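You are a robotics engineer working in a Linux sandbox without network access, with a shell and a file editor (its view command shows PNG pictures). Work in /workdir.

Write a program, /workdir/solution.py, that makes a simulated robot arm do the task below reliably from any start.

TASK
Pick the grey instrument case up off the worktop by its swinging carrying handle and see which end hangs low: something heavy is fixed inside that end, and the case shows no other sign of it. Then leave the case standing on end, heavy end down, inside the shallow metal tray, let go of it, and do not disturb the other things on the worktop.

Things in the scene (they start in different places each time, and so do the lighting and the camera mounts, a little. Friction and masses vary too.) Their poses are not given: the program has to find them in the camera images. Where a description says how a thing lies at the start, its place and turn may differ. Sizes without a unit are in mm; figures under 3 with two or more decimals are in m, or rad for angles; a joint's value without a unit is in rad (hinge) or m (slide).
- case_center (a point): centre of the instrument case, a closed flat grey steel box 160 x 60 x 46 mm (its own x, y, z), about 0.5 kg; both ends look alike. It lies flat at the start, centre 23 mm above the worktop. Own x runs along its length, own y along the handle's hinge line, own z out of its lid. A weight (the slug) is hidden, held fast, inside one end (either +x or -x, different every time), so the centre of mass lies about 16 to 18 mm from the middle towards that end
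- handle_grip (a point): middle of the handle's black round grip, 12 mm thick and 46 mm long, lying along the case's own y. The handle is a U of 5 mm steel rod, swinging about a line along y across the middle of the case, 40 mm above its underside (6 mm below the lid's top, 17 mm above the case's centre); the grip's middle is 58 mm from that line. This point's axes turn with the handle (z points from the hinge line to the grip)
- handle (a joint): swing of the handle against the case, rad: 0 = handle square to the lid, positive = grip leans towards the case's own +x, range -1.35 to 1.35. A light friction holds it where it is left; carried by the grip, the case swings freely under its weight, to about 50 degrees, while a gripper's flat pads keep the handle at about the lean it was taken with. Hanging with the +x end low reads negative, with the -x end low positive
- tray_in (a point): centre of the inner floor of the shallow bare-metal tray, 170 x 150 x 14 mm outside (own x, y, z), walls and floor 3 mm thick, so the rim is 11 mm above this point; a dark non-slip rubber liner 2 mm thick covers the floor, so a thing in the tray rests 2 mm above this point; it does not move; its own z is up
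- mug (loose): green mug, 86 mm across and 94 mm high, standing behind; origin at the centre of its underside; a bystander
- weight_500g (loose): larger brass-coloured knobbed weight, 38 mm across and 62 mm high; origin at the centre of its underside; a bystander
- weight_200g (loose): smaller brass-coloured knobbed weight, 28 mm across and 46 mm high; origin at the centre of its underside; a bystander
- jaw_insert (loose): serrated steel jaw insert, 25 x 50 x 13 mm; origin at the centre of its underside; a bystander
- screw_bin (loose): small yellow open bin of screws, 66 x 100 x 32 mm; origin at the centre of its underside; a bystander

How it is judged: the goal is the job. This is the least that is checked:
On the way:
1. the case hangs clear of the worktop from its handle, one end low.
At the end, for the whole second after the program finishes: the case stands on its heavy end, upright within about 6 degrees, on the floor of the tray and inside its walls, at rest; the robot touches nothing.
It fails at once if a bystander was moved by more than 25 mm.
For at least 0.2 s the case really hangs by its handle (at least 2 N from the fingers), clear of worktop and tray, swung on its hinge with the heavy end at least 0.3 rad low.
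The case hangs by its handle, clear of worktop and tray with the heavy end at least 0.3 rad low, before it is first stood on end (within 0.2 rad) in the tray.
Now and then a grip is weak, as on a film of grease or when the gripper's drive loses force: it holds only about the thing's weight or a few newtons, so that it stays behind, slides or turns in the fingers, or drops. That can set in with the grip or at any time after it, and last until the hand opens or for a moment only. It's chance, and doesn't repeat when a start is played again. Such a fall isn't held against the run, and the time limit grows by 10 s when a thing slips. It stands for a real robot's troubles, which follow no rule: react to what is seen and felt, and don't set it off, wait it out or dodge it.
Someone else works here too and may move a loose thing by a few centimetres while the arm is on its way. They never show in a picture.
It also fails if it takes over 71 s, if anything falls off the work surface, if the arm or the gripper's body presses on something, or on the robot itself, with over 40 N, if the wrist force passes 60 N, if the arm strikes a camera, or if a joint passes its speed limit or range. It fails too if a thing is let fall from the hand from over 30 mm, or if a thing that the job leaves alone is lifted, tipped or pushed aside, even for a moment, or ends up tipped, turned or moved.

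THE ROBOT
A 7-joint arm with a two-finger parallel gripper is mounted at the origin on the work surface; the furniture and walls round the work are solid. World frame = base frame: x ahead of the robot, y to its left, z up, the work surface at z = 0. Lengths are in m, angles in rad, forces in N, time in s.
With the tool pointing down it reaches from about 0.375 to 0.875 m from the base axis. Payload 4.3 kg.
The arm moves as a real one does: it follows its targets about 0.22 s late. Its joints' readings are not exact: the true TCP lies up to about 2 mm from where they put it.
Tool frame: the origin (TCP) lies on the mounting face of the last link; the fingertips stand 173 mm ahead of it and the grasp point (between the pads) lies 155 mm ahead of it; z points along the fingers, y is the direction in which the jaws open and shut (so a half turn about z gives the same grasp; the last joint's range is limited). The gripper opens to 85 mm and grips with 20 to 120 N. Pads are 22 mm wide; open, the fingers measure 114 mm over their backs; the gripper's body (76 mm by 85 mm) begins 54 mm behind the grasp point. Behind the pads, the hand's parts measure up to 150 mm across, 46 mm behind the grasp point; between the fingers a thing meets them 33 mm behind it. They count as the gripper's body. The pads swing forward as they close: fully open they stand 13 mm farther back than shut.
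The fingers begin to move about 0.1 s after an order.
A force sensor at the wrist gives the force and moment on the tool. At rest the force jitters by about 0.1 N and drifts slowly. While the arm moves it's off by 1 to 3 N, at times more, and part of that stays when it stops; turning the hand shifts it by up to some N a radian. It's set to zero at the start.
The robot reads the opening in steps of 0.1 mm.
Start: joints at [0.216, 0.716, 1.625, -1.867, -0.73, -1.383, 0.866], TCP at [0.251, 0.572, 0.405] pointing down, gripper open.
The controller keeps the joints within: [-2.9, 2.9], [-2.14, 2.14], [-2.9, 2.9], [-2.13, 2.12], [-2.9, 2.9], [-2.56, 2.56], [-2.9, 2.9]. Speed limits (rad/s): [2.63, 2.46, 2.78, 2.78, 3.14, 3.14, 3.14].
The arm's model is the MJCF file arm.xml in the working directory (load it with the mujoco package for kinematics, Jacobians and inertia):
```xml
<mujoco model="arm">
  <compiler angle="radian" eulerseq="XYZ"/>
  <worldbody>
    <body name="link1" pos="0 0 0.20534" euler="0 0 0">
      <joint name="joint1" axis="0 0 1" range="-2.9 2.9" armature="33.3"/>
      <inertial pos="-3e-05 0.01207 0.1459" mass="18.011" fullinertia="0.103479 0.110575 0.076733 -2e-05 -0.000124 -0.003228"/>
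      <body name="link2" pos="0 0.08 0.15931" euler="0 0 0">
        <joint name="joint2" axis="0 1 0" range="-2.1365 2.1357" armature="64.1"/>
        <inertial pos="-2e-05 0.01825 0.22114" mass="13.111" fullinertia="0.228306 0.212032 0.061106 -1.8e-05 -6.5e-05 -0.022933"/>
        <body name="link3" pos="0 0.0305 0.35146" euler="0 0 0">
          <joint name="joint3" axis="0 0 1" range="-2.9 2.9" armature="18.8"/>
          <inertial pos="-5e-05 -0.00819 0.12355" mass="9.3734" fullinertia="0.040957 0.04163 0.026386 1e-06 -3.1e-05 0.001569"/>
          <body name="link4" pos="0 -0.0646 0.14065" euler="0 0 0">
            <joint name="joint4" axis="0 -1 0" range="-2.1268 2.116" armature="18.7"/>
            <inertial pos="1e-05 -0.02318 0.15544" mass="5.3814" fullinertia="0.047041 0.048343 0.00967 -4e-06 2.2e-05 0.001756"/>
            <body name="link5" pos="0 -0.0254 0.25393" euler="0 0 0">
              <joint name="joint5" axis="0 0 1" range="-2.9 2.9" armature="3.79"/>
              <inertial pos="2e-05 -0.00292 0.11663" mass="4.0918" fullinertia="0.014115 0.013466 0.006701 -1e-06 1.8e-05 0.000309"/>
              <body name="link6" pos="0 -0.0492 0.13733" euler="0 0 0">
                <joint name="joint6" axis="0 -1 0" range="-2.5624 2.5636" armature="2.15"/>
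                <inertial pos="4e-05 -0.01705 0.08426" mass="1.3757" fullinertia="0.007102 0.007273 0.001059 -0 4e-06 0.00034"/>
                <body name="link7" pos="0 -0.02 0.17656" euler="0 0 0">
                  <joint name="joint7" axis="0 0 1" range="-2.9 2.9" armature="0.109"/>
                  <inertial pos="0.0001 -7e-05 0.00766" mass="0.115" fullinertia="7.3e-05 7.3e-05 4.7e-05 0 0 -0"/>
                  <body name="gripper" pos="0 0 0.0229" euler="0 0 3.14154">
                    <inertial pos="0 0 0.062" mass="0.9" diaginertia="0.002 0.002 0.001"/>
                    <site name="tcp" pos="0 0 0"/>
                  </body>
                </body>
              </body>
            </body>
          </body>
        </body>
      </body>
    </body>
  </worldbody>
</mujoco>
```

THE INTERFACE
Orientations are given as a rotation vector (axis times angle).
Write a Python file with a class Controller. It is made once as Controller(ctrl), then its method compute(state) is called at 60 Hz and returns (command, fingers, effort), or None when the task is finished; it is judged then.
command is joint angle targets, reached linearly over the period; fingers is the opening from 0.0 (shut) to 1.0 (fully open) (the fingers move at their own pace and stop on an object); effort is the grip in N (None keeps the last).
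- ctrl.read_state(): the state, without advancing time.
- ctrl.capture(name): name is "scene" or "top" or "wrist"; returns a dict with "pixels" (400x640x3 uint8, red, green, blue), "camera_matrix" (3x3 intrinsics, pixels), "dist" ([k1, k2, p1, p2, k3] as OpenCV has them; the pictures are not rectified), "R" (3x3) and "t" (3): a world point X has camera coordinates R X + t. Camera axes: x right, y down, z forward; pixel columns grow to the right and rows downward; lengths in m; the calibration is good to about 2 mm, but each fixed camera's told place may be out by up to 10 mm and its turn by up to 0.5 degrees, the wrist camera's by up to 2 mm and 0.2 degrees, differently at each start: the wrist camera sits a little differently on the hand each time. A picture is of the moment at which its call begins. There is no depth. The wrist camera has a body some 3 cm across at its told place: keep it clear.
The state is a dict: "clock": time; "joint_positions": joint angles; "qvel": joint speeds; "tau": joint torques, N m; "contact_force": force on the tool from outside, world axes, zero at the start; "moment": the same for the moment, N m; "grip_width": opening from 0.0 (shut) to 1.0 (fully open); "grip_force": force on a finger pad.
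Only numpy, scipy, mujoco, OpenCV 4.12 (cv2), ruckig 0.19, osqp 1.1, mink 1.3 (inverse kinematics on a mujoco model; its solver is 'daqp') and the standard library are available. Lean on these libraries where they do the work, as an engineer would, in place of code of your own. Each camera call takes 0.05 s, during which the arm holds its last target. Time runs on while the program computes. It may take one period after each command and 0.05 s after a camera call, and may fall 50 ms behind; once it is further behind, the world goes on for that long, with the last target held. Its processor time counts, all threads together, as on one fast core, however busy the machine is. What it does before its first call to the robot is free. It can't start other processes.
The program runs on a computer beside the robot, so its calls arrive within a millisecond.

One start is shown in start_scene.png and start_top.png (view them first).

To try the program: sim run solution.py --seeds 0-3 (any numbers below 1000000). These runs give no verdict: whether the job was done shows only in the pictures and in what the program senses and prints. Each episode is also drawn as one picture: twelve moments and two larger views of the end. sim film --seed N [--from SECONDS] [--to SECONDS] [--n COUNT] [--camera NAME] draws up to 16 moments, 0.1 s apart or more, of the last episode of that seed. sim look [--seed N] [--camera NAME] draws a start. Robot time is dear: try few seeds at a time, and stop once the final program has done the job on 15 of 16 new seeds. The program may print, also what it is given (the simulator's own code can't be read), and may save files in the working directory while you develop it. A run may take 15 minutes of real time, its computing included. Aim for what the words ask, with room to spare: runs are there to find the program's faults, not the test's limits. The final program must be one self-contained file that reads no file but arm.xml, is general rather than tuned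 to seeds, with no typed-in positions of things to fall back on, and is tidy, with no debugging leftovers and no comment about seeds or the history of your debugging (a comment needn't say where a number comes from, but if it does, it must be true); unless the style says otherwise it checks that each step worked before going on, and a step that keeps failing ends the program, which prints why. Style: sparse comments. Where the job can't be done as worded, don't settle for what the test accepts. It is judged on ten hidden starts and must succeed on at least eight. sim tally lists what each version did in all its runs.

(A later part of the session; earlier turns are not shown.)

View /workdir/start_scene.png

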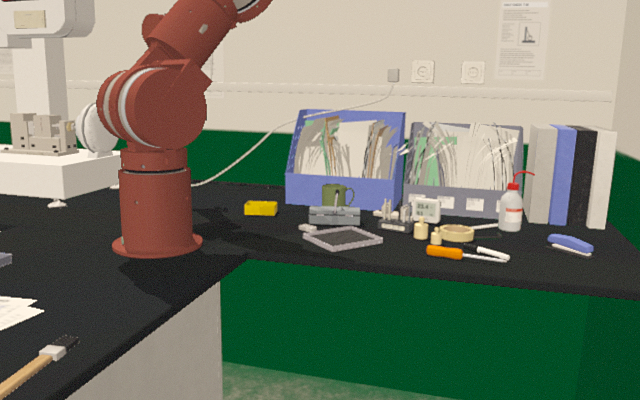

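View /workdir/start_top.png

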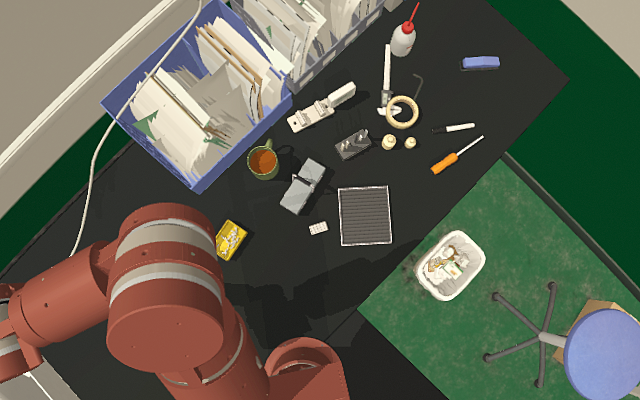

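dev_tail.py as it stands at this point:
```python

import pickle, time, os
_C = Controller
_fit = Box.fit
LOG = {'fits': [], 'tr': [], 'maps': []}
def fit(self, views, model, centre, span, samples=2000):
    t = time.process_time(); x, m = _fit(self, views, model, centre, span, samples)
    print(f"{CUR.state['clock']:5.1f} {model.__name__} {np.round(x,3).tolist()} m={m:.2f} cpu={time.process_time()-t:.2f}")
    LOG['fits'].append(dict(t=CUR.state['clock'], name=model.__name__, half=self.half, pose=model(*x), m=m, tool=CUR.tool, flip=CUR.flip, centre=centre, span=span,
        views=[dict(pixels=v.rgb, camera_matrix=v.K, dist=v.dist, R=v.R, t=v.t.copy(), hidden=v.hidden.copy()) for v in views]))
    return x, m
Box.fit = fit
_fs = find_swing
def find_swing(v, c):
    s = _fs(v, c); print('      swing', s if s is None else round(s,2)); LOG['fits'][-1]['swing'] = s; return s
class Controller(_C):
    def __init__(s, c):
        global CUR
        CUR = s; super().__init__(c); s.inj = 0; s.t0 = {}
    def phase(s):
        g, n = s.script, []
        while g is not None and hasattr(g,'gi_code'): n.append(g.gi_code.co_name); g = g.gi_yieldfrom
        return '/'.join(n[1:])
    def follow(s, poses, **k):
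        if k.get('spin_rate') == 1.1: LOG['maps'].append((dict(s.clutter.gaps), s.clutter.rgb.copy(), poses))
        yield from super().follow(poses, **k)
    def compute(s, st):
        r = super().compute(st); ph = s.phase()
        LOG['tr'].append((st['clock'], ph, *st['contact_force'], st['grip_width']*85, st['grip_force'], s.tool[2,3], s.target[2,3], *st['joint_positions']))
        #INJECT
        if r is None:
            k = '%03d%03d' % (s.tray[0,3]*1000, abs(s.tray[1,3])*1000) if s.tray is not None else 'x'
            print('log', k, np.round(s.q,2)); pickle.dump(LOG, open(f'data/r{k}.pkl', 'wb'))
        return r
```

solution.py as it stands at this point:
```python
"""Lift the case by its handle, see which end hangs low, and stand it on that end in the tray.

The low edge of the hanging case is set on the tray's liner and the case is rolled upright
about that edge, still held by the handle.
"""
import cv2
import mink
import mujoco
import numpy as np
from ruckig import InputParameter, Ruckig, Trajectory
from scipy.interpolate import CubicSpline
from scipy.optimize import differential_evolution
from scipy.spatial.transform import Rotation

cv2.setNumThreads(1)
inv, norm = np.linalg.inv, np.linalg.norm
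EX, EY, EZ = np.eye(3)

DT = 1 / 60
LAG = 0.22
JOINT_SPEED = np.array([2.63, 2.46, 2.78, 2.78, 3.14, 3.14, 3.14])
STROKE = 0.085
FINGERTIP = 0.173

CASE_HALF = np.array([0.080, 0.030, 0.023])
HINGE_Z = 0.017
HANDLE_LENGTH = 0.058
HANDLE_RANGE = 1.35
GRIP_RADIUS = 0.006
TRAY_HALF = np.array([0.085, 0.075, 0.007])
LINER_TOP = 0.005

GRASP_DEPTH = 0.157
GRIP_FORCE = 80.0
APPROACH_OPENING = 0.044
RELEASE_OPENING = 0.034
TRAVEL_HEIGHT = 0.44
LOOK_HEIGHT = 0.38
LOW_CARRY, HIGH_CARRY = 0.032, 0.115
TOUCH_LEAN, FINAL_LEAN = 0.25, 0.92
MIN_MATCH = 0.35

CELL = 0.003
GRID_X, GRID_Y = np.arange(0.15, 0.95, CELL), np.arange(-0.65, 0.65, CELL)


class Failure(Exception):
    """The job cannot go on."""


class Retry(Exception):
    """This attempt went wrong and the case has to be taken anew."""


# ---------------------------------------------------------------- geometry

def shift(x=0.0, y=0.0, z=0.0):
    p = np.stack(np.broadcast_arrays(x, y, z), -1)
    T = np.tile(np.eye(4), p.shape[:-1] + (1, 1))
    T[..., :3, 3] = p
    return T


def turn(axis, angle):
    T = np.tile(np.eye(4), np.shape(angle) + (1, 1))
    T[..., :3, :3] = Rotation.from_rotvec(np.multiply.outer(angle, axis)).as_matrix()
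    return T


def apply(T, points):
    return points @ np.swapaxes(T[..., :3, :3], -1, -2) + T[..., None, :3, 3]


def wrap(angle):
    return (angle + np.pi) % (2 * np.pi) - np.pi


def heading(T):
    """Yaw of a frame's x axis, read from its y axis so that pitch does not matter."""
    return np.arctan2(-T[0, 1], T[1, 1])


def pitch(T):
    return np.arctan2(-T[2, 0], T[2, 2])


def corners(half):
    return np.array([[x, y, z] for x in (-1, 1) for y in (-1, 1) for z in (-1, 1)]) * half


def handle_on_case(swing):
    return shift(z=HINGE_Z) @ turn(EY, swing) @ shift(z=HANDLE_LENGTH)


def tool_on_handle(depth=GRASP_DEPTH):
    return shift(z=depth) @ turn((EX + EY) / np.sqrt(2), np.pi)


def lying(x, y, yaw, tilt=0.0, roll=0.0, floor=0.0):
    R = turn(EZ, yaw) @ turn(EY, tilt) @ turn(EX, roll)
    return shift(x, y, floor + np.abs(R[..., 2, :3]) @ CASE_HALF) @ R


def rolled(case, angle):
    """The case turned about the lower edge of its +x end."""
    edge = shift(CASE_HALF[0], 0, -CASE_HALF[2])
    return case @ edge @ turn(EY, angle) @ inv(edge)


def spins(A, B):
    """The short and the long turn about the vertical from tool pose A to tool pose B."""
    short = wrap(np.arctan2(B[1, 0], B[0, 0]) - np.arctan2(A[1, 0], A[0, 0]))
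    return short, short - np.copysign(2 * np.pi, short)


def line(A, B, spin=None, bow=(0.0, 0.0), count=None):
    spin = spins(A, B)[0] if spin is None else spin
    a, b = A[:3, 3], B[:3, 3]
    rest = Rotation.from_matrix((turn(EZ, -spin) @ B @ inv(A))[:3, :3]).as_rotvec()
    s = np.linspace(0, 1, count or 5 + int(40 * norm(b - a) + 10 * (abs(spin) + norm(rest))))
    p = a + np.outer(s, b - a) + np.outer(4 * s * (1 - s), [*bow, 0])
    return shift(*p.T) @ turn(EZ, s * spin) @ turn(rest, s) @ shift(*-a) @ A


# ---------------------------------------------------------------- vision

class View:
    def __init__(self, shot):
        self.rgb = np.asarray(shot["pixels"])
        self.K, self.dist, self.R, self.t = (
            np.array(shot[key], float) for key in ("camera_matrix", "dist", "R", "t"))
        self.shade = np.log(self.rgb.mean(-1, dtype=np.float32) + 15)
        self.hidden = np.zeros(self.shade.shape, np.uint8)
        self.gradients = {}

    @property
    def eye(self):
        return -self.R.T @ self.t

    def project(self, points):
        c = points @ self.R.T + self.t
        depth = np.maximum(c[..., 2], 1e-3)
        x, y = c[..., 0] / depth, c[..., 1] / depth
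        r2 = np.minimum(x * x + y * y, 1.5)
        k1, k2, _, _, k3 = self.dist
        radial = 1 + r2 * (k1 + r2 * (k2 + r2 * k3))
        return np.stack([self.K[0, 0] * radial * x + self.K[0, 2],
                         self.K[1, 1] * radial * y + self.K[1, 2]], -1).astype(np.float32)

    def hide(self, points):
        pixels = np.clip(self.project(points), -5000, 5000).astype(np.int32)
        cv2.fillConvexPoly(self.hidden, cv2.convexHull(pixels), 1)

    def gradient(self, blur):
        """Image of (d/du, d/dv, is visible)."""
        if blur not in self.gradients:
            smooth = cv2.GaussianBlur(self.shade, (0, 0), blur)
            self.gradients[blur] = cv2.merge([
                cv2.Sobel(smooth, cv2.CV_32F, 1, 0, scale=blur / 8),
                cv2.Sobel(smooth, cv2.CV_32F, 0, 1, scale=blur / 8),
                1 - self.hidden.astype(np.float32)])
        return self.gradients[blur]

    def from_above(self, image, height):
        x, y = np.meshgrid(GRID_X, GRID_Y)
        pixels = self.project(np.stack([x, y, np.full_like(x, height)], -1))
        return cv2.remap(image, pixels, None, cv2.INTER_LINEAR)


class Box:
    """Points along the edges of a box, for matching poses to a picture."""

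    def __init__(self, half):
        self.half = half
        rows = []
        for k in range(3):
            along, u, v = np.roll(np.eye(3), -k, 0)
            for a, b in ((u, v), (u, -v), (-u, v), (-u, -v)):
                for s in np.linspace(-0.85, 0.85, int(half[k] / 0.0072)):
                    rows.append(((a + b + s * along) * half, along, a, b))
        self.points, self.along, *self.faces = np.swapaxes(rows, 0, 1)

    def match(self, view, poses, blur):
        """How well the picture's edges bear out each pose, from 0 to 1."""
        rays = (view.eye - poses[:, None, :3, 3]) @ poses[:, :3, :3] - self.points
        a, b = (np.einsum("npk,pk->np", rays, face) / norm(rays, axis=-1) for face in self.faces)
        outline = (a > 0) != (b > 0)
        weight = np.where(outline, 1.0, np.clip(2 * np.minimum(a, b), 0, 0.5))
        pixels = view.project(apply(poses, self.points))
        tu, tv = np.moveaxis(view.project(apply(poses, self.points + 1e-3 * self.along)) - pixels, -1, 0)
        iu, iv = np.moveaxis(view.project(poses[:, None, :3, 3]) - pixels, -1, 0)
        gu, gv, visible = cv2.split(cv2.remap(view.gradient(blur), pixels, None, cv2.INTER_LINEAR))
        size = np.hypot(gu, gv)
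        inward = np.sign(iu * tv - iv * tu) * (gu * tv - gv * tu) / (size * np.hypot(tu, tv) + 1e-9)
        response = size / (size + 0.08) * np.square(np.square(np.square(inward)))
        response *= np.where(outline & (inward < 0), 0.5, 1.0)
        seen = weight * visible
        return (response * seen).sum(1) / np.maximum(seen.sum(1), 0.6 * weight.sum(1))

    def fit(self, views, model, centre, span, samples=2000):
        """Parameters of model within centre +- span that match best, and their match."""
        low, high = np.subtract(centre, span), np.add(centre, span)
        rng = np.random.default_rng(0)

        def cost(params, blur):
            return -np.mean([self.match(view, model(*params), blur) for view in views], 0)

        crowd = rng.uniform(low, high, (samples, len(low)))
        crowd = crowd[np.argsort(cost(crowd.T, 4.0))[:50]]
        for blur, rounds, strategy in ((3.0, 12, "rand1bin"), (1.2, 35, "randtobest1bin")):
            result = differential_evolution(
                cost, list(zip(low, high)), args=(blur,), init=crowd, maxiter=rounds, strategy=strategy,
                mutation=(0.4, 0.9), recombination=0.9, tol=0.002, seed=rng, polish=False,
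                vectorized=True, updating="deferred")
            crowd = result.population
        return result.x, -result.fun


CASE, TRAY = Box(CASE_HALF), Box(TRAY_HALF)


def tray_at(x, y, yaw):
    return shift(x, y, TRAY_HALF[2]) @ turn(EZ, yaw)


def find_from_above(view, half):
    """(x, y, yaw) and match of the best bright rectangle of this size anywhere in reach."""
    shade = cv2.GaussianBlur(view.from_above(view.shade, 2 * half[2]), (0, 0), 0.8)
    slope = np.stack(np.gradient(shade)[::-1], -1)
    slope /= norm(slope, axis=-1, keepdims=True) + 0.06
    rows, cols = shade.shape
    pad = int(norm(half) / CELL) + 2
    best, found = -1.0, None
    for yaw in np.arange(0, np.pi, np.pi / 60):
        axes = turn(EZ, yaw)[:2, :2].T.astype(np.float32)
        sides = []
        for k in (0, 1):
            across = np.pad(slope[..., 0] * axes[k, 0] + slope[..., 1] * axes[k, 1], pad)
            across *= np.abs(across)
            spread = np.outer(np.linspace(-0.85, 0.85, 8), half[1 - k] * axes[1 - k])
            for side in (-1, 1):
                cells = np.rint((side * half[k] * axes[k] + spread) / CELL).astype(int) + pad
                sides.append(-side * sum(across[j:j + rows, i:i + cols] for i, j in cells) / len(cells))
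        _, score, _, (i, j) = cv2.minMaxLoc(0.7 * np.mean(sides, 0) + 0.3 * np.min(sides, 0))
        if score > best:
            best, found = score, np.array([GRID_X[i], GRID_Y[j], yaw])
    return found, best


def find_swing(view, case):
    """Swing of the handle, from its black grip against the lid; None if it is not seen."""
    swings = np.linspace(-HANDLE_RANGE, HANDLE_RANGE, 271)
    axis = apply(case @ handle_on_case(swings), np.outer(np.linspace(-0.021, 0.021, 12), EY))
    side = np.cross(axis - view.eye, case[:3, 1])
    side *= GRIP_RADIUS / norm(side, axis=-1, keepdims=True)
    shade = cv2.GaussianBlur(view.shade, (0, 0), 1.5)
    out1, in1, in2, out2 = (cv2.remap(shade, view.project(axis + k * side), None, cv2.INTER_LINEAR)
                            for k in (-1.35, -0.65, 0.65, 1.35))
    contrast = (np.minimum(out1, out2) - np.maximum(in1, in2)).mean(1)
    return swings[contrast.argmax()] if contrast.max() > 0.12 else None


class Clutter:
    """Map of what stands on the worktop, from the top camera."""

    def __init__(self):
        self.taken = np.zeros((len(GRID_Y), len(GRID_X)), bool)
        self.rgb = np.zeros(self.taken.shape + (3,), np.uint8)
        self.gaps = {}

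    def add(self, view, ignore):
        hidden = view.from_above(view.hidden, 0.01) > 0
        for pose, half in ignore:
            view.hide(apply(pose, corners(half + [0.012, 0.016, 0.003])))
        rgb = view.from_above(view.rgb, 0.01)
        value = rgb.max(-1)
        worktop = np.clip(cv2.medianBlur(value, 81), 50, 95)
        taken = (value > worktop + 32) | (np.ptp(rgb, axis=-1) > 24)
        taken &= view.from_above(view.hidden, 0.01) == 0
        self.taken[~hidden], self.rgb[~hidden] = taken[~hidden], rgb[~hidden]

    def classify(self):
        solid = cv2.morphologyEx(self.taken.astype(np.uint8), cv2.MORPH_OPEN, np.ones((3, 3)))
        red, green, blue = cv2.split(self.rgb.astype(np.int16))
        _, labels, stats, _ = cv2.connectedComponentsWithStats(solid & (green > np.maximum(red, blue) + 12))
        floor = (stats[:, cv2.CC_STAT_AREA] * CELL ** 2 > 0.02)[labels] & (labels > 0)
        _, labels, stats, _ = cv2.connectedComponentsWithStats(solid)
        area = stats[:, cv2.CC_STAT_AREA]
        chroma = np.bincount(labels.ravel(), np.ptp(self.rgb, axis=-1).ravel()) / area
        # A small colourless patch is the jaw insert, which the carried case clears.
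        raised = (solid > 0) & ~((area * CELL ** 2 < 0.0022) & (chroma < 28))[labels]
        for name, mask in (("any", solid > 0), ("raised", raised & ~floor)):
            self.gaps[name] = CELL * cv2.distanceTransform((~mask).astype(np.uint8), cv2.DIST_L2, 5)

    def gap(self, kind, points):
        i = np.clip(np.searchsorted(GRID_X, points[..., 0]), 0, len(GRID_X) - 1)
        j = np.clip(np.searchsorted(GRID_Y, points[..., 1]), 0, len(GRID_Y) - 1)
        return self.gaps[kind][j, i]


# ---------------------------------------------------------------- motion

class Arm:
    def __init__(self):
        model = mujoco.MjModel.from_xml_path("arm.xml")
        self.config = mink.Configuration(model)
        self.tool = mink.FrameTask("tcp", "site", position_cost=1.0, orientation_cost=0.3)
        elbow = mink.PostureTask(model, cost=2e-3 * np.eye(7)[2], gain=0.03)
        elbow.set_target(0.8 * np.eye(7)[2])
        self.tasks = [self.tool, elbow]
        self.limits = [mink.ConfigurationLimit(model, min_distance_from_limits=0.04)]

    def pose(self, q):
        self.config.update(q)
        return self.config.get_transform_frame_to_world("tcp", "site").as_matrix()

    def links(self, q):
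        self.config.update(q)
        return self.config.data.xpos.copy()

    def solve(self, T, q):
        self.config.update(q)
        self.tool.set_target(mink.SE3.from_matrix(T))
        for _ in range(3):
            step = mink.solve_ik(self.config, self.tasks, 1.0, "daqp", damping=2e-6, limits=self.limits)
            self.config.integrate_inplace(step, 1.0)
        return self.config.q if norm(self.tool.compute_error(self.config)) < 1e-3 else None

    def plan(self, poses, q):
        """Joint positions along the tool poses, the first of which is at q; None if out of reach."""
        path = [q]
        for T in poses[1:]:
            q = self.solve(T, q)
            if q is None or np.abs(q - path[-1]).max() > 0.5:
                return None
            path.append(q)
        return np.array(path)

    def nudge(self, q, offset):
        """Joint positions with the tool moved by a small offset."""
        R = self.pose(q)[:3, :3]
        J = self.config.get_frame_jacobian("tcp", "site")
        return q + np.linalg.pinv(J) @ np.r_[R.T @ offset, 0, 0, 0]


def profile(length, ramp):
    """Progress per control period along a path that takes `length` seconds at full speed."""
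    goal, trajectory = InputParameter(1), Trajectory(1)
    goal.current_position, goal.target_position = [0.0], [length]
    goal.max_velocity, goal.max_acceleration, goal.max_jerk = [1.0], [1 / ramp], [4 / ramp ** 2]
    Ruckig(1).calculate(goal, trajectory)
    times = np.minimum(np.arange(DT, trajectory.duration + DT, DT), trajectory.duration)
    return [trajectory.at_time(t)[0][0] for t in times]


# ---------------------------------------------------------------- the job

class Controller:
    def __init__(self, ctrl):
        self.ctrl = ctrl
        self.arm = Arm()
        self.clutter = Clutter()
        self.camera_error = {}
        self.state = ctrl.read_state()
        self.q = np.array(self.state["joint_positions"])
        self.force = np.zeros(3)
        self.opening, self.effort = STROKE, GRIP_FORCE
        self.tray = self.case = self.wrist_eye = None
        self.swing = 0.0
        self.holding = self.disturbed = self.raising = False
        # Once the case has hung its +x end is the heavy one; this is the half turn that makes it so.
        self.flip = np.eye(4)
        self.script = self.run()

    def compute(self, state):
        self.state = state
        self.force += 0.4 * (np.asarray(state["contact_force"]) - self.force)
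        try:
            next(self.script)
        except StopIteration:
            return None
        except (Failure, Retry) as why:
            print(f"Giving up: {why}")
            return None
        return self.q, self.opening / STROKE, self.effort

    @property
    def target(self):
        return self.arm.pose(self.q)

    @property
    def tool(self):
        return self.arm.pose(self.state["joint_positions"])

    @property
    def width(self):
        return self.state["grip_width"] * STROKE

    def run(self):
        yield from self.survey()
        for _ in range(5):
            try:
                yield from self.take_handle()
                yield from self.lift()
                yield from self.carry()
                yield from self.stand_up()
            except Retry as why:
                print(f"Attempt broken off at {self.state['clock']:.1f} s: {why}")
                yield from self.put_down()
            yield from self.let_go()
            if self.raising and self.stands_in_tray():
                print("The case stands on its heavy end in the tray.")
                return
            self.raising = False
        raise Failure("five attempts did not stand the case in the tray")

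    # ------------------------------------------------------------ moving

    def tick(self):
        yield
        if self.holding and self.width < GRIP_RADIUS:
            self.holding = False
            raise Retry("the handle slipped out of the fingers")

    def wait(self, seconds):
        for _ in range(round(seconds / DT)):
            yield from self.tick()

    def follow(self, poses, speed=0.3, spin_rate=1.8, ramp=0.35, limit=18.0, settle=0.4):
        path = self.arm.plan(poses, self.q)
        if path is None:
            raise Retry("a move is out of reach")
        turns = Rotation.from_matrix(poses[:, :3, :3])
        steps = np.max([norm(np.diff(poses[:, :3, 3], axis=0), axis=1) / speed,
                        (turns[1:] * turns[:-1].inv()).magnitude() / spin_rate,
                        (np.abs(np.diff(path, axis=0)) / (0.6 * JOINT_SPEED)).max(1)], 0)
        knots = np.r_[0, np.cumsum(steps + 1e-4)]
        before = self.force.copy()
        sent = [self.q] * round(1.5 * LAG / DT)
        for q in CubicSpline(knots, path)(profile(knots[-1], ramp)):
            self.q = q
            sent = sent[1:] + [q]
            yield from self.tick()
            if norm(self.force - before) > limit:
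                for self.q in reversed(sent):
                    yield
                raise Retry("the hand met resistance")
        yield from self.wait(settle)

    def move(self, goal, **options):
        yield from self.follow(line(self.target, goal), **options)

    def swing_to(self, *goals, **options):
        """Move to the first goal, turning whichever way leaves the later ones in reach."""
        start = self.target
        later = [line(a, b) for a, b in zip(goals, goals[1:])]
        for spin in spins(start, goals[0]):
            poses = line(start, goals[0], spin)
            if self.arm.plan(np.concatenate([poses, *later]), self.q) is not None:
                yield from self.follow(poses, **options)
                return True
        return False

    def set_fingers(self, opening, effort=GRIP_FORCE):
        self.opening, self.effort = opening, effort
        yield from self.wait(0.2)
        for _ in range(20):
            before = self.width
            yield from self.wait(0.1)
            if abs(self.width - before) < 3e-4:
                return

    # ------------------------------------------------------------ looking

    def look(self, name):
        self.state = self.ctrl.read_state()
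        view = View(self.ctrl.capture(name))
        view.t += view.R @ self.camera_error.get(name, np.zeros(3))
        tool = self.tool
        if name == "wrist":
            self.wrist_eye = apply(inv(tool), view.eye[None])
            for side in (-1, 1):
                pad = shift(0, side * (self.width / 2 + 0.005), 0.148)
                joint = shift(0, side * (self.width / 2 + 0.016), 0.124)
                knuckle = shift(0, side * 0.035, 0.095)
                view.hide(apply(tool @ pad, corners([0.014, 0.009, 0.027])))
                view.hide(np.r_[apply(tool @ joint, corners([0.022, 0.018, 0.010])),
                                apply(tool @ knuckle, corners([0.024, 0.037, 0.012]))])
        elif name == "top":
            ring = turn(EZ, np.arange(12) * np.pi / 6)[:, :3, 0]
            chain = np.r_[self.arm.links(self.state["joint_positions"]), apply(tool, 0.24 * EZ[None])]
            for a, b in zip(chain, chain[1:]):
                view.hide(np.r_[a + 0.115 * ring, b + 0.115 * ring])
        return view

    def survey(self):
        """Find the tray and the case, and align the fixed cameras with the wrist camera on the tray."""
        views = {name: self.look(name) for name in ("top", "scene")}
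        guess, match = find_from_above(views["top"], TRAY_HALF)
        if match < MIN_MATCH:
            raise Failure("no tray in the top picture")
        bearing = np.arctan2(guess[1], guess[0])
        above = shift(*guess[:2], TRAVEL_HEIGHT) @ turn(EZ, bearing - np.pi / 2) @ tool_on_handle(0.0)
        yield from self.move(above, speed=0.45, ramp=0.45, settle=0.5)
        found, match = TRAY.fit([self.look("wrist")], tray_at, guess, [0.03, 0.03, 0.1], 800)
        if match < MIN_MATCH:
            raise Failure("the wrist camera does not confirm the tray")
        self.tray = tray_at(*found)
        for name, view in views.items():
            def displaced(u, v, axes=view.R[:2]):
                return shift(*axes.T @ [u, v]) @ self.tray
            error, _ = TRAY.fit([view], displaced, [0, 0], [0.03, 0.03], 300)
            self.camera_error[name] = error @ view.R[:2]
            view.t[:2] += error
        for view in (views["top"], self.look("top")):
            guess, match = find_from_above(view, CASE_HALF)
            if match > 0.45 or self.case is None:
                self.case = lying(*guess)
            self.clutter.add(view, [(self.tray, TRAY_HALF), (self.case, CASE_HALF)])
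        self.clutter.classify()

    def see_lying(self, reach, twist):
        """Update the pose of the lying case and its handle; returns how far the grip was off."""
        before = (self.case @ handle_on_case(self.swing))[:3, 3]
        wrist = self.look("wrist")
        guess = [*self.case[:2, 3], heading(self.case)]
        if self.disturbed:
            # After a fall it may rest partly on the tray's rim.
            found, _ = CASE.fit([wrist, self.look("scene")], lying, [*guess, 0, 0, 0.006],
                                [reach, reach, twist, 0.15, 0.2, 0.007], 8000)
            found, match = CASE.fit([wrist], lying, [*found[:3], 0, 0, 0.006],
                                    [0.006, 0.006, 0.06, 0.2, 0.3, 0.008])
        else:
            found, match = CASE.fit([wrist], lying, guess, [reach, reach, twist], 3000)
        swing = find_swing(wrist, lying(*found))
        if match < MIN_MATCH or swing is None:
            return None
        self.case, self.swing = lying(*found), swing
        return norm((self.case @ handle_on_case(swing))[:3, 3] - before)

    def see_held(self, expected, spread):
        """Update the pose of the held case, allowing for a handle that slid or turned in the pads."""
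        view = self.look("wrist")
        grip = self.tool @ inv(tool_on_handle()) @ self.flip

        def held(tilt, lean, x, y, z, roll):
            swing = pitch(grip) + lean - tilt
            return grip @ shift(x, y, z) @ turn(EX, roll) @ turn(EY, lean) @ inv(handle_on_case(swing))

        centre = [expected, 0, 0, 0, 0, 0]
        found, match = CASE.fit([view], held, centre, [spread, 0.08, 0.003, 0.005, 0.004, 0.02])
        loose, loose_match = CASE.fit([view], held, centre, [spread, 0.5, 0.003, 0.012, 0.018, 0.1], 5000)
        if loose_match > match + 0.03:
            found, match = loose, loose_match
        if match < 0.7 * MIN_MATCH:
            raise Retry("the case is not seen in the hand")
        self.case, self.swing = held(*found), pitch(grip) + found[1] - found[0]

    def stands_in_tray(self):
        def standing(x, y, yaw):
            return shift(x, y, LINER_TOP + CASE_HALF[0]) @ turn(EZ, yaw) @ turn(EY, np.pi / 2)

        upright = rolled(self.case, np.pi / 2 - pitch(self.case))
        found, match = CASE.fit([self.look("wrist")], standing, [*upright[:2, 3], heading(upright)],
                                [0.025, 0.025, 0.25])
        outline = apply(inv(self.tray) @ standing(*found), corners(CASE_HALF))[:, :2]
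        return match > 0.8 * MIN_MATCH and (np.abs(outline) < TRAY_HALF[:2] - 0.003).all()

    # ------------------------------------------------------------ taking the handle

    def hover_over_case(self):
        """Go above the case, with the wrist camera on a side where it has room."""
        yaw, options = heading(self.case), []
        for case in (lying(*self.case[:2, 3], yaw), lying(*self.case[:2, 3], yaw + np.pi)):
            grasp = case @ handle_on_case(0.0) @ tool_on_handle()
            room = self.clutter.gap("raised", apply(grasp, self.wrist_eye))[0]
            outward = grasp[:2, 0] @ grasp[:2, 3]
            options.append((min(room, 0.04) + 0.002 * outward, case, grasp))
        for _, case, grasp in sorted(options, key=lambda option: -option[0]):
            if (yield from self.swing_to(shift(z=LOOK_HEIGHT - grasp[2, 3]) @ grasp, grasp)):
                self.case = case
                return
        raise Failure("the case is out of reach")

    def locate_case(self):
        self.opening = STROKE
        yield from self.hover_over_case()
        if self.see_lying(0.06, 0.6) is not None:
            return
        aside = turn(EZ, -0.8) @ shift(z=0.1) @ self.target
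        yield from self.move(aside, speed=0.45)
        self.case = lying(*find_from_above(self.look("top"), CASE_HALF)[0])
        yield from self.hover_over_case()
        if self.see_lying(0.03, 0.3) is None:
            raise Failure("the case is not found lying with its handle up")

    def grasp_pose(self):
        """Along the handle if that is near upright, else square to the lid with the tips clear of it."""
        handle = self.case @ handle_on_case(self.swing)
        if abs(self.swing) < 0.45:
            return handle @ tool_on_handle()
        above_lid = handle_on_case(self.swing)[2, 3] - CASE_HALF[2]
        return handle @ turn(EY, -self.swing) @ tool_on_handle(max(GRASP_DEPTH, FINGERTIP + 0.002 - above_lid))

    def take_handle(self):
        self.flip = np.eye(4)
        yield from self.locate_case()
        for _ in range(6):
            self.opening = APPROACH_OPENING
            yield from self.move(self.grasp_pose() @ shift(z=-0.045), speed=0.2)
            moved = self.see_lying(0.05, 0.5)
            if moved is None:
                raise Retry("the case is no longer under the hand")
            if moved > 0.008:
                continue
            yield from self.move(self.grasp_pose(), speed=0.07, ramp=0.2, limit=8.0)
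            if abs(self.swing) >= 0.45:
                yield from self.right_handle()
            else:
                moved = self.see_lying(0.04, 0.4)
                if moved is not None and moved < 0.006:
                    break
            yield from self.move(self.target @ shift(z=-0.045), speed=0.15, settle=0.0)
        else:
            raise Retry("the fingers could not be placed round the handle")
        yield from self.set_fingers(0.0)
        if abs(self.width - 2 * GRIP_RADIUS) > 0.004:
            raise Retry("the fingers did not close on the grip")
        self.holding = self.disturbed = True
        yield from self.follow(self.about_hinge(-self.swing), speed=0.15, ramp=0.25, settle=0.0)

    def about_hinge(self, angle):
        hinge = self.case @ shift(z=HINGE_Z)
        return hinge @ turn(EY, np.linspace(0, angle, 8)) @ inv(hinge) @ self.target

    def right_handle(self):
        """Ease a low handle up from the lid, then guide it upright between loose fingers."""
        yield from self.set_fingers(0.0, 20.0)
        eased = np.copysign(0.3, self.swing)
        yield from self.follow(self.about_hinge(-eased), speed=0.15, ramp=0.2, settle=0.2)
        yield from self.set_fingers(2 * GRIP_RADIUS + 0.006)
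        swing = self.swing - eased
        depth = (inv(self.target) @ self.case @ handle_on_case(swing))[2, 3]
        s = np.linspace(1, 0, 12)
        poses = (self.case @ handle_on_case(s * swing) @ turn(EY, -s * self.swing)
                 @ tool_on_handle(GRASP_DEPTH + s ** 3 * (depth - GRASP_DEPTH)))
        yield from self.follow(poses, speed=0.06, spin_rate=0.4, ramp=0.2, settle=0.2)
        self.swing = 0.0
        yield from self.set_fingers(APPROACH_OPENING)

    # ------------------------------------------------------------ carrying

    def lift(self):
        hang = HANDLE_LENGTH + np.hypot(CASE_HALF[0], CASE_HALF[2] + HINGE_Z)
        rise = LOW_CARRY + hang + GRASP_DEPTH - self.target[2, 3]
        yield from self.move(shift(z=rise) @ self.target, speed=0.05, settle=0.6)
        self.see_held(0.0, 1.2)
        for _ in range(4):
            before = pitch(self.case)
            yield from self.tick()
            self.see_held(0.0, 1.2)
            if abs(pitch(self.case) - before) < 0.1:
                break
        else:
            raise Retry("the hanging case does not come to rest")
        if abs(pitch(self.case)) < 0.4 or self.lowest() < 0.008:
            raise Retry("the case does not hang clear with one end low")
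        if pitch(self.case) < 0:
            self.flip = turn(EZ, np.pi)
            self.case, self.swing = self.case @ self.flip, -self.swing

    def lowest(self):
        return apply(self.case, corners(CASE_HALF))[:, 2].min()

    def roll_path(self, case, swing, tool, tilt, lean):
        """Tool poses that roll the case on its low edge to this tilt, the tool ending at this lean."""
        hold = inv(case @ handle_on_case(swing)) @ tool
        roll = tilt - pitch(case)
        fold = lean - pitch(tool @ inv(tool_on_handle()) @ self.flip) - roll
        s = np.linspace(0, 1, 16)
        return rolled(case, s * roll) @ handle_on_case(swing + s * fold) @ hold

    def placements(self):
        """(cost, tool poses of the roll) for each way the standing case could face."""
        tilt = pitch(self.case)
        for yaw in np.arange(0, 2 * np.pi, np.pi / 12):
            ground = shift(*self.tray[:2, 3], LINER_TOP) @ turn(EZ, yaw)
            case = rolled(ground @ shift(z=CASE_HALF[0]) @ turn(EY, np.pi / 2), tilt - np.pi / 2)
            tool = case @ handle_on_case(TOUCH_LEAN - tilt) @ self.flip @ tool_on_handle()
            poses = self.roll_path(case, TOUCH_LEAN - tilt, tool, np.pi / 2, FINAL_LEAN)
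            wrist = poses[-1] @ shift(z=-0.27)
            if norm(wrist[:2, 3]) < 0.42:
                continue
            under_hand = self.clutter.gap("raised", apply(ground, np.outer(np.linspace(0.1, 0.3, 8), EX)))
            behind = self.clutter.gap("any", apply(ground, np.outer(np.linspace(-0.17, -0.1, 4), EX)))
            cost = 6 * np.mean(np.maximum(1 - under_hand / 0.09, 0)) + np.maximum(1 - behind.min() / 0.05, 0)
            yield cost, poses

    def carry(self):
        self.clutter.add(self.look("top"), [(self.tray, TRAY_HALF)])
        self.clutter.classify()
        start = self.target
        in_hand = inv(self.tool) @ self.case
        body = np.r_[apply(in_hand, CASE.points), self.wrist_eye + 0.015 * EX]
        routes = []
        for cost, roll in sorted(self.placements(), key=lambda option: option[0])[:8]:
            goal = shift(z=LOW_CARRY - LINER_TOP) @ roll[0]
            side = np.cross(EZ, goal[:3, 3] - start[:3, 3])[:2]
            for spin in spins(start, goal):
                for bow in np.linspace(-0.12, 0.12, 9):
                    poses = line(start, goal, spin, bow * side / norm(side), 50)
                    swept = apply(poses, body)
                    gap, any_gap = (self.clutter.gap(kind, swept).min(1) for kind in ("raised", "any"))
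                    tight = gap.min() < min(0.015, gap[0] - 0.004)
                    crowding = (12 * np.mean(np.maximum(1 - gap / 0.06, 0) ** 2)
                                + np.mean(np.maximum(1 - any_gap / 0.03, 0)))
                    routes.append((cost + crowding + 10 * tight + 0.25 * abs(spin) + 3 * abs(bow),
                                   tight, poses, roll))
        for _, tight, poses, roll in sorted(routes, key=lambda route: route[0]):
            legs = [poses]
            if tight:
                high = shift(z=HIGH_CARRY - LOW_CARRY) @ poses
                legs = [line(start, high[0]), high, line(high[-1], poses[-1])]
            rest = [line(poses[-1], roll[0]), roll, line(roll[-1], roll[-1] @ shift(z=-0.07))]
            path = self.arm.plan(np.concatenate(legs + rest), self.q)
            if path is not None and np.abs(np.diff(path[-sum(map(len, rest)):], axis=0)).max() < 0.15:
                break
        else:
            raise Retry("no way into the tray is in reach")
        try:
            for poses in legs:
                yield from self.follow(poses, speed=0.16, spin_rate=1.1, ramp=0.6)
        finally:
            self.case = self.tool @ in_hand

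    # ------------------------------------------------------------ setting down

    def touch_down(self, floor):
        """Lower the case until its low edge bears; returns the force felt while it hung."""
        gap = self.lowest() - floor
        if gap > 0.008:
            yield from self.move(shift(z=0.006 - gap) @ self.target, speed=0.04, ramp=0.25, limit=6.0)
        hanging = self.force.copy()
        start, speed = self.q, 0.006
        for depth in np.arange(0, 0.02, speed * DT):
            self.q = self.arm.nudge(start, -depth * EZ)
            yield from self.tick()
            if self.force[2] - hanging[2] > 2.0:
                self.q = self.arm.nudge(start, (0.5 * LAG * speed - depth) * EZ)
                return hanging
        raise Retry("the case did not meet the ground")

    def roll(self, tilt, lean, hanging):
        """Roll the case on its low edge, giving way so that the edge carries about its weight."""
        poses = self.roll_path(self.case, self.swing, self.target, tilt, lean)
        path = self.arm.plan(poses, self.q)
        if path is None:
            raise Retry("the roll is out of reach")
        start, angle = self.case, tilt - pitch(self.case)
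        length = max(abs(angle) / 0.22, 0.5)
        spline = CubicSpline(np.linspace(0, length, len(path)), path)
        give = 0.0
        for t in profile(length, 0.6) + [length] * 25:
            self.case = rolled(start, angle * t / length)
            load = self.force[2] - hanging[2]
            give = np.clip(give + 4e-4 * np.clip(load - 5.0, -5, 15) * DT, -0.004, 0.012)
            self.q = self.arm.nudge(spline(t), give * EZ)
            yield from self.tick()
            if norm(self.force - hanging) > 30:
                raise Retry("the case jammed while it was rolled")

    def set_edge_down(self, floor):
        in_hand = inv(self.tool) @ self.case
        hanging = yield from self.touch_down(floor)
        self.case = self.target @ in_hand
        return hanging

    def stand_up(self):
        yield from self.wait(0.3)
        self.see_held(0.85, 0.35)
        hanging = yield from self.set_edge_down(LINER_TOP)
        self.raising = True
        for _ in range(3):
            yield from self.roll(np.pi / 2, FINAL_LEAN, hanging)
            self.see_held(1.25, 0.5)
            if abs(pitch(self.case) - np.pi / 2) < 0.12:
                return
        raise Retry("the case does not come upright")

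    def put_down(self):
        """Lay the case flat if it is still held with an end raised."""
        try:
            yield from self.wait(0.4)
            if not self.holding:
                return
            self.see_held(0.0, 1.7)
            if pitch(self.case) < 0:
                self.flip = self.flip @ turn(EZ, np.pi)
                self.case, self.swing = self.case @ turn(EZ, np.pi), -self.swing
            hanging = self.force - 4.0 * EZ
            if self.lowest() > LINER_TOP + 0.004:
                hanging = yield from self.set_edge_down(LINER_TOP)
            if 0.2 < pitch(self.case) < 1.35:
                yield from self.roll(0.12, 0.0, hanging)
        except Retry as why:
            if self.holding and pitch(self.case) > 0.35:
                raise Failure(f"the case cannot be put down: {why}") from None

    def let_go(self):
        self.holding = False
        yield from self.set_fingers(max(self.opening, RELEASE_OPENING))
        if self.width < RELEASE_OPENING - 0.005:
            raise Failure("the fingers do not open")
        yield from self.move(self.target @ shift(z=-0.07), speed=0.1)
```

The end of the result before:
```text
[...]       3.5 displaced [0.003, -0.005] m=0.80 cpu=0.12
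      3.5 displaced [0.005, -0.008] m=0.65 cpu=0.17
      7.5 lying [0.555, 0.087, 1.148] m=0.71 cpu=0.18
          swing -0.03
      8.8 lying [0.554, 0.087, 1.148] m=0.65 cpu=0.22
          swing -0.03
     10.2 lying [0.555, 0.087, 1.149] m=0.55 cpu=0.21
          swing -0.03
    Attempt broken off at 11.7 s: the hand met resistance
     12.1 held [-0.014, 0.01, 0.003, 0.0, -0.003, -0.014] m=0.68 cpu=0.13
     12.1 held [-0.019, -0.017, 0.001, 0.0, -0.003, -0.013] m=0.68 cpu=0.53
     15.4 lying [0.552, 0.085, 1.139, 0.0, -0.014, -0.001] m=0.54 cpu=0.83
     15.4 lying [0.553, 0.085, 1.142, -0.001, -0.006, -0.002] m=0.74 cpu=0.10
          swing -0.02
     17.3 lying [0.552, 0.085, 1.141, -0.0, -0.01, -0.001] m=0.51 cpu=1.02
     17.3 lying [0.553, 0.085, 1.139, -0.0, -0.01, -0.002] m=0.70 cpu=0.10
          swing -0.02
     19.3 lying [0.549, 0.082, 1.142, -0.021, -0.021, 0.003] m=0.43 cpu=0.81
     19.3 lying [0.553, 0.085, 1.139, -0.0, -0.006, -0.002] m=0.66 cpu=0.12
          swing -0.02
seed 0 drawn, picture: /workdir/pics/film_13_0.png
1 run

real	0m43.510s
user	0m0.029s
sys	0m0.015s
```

```bash
cd /workdir; ls data; sim film --seed 0 --from 10.2 --to 12 --n 8
```

View /workdir/pics/film_13_0.png

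```text
l121.pkl
l157.pkl
l7.pkl
l97.pkl
s0.pkl
s1.pkl
s2.pkl
s3.pkl
s4.pkl
s5.pkl
s6.pkl
s7.pkl
picture: /workdir/pics/part_0_0.png
```

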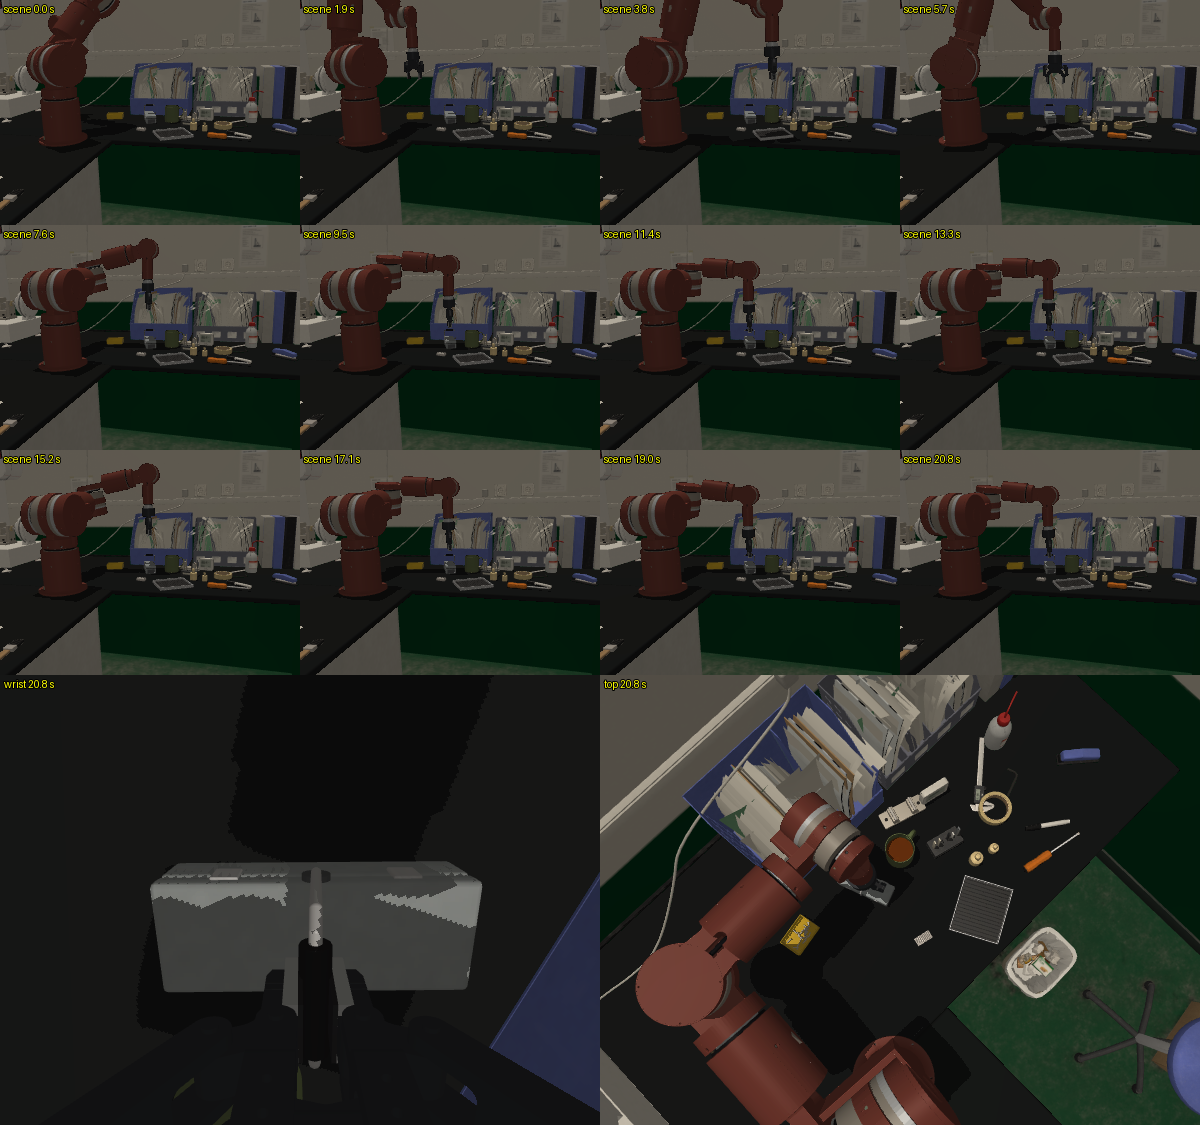

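```bash
cd /workdir; cat > ed.py <<'E'
def rep(a,b,f='solution.py'):
    s=open(f).read(); assert s.count(a)==1,(s.count(a),a); open(f,'w').write(s.replace(a,b))
def between(a,b,new,f='solution.py'):
    s=open(f).read(); i=s.index(a); j=s.index(b,i); open(f,'w').write(s[:i]+new+s[j:])
E
python - <<'E'
from ed import *
between('    def swing_to','    def set_fingers','''    def easiest_turn(self, goal, then):
        """Tool poses to goal, turning the way that stirs the arm least and leaves `then` in reach."""
        start, options = self.target, []
        for spin in spins(start, goal):
            poses = line(start, goal, spin)
            path = self.arm.plan(np.concatenate([poses, line(goal, then)]), self.q)
            if path is not None:
                options.append((np.abs(np.diff(path, axis=0)).sum(0) @ [1, 3, 1, 1, 1, 1, 0.3], poses))
        return min(options, key=lambda option: option[0])[1] if options else None

''')
rep('''            if (yield from self.swing_to(shift(z=LOOK_HEIGHT - grasp[2, 3]) @ grasp, grasp)):
                self.case = case
''','''            poses = self.easiest_turn(shift(z=LOOK_HEIGHT - grasp[2, 3]) @ grasp, grasp)
            if poses is not None:
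                self.case = case
                yield from self.follow(poses)
''')
rep('room = self.clutter.gap("raised",','room = self.clutter.gap("tall",')
rep('''        for name, mask in (("any", solid > 0), ("raised", raised & ~floor)):''','''        raised &= ~floor
        tall = raised & (np.bincount(labels[raised], minlength=len(area)) * CELL ** 2 > 0.03)[labels]
        for name, mask in (("any", solid > 0), ("raised", raised), ("tall", tall)):''')
rep('''        self.limits = [mink''','''        model.jnt_range[1, 1] = MAX_SHOULDER
        self.limits = [mink''')
rep('STROKE = 0.085\n','MAX_SHOULDER = 1.15  # keeps the elbow well above the things on the worktop\nSTROKE = 0.085\n')
rep('''        body = np.r_[apply(in_hand, CASE.points), self.wrist_eye + 0.015 * EX]
''','''        body = apply(in_hand, CASE.points)
''')
rep('''                    tight = gap''','''                    camera = apply(poses, self.wrist_eye + 0.015 * EX)[:, 0]
                    gap = np.minimum(gap, self.clutter.gap("tall", camera))
                    tight = gap''')
rep('''        yield from self.set_fingers(0.0)
        if abs(self.width - 2 * GRIP_RADIUS) > 0.004:
            raise Retry("the fingers did not close on the grip")
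        self.holding = self.disturbed = True
        yield from self.follow(self.about_hinge(-self.swing), speed=0.15, ramp=0.25, settle=0.0)
''','''        yield from self.pinch()
        self.holding = True

    def pinch(self):
        """Close lightly, easing upward: the closing pads swing forward and would press the handle down."""
        yield from self.set_fingers(2 * GRIP_RADIUS + 0.008)
        self.opening, start = 0.0, self.q
        for rise in np.linspace(0, 0.002, 18):
            self.q = self.arm.nudge(start, rise * EZ)
            yield
        yield from self.set_fingers(0.0)
        if abs(self.width - 2 * GRIP_RADIUS) > 0.004:
            raise Retry("the fingers did not close on the grip")
''')
rep('yield from self.set_fingers(0.0, 20.0)','yield from self.pinch()')
rep('''opening, effort=GRIP_FORCE):
        self.opening, self.effort = opening, effort''','''opening):
        self.opening, self.effort = opening, PINCH_FORCE''')
rep('GRIP_FORCE = 80.0','PINCH_FORCE, GRIP_FORCE = 20.0, 60.0')
rep('GRASP_DEPTH = 0.157','GRASP_DEPTH = 0.156')
between('        rise = LOW_CARRY + hang','        self.see_held(0.0, 1.2)','''        upright = self.about_hinge(-pitch(self.case) - self.swing)
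        yield from self.follow(shift(z=np.linspace(0, 0.006, len(upright))) @ upright,
                               speed=0.15, ramp=0.25, settle=0.1)
        self.effort = GRIP_FORCE
        yield from self.wait(0.2)
        grip = (self.target @ shift(z=GRASP_DEPTH))[:2, 3]
        up = shift(*grip, LOW_CARRY + hang) @ turn(EZ, heading(self.case)) @ tool_on_handle()
        yield from self.move(up, speed=0.05, settle=0.6)
''')
rep('''        try:
            for poses in legs:''','''        self.disturbed = True
        try:
            for poses in legs:''')
rep("if r is None:","if r is None or norm(st['contact_force'])>45:",'dev_tail.py')
E
cat solution.py dev_tail.py > dev.py; time sim run dev.py --seeds 0
```

```text
seed 0: ran (28.28 s, 2.12 s of it while the program computed)
  peaks (forces smoothed over 0.04 s; joint_speed as a share of its limit): {'wrist_N': 10.83, 'joint_speed': 0.59}
  printed:
      3.4 tray_at [0.482, -0.253, 2.85] m=0.85 cpu=0.07
      3.4 displaced [0.003, -0.006] m=0.80 cpu=0.10
      3.4 displaced [0.005, -0.008] m=0.65 cpu=0.10
      6.0 lying [0.551, 0.087, -1.99] m=0.73 cpu=0.12
          swing 0.04
      7.4 lying [0.552, 0.087, -1.99] m=0.71 cpu=0.16
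          swing 0.04
      8.8 lying [0.551, 0.086, -1.99] m=0.67 cpu=0.18
          swing 0.04
     13.1 held [-0.778, -0.013, -0.002, 0.002, 0.0, -0.017] m=0.68 cpu=0.15
     13.1 held [-0.774, 0.028, 0.001, 0.001, -0.0, -0.016] m=0.68 cpu=0.86
     13.7 held [-0.763, 0.039, 0.002, 0.001, -0.0, -0.009] m=0.67 cpu=0.14
     13.7 held [-0.772, 0.052, 0.002, 0.001, -0.0, -0.016] m=0.67 cpu=0.25
     17.8 held [0.947, 0.075, 0.003, 0.001, -0.002, -0.004] m=0.56 cpu=0.14
     17.8 held [0.978, 0.028, 0.002, -0.001, -0.002, 0.017] m=0.57 cpu=0.34
     24.7 held [1.596, -0.056, -0.002, -0.0, -0.001, 0.02] m=0.60 cpu=0.11
     24.7 held [1.546, 0.0, 0.0, 0.002, -0.008, 0.008] m=0.61 cpu=0.32
     26.9 standing [0.482, -0.268, 1.506] m=0.49 cpu=0.09
    The case stands on its heavy end in the tray.
    log 482252 [ 0.38  0.76 -0.11 -2.09 -1.04 -0.97  1.19]
seed 0 drawn, picture: /workdir/pics/film_14_0.png
1 run

real	0m48.036s
user	0m0.044s
sys	0m0.004s
```

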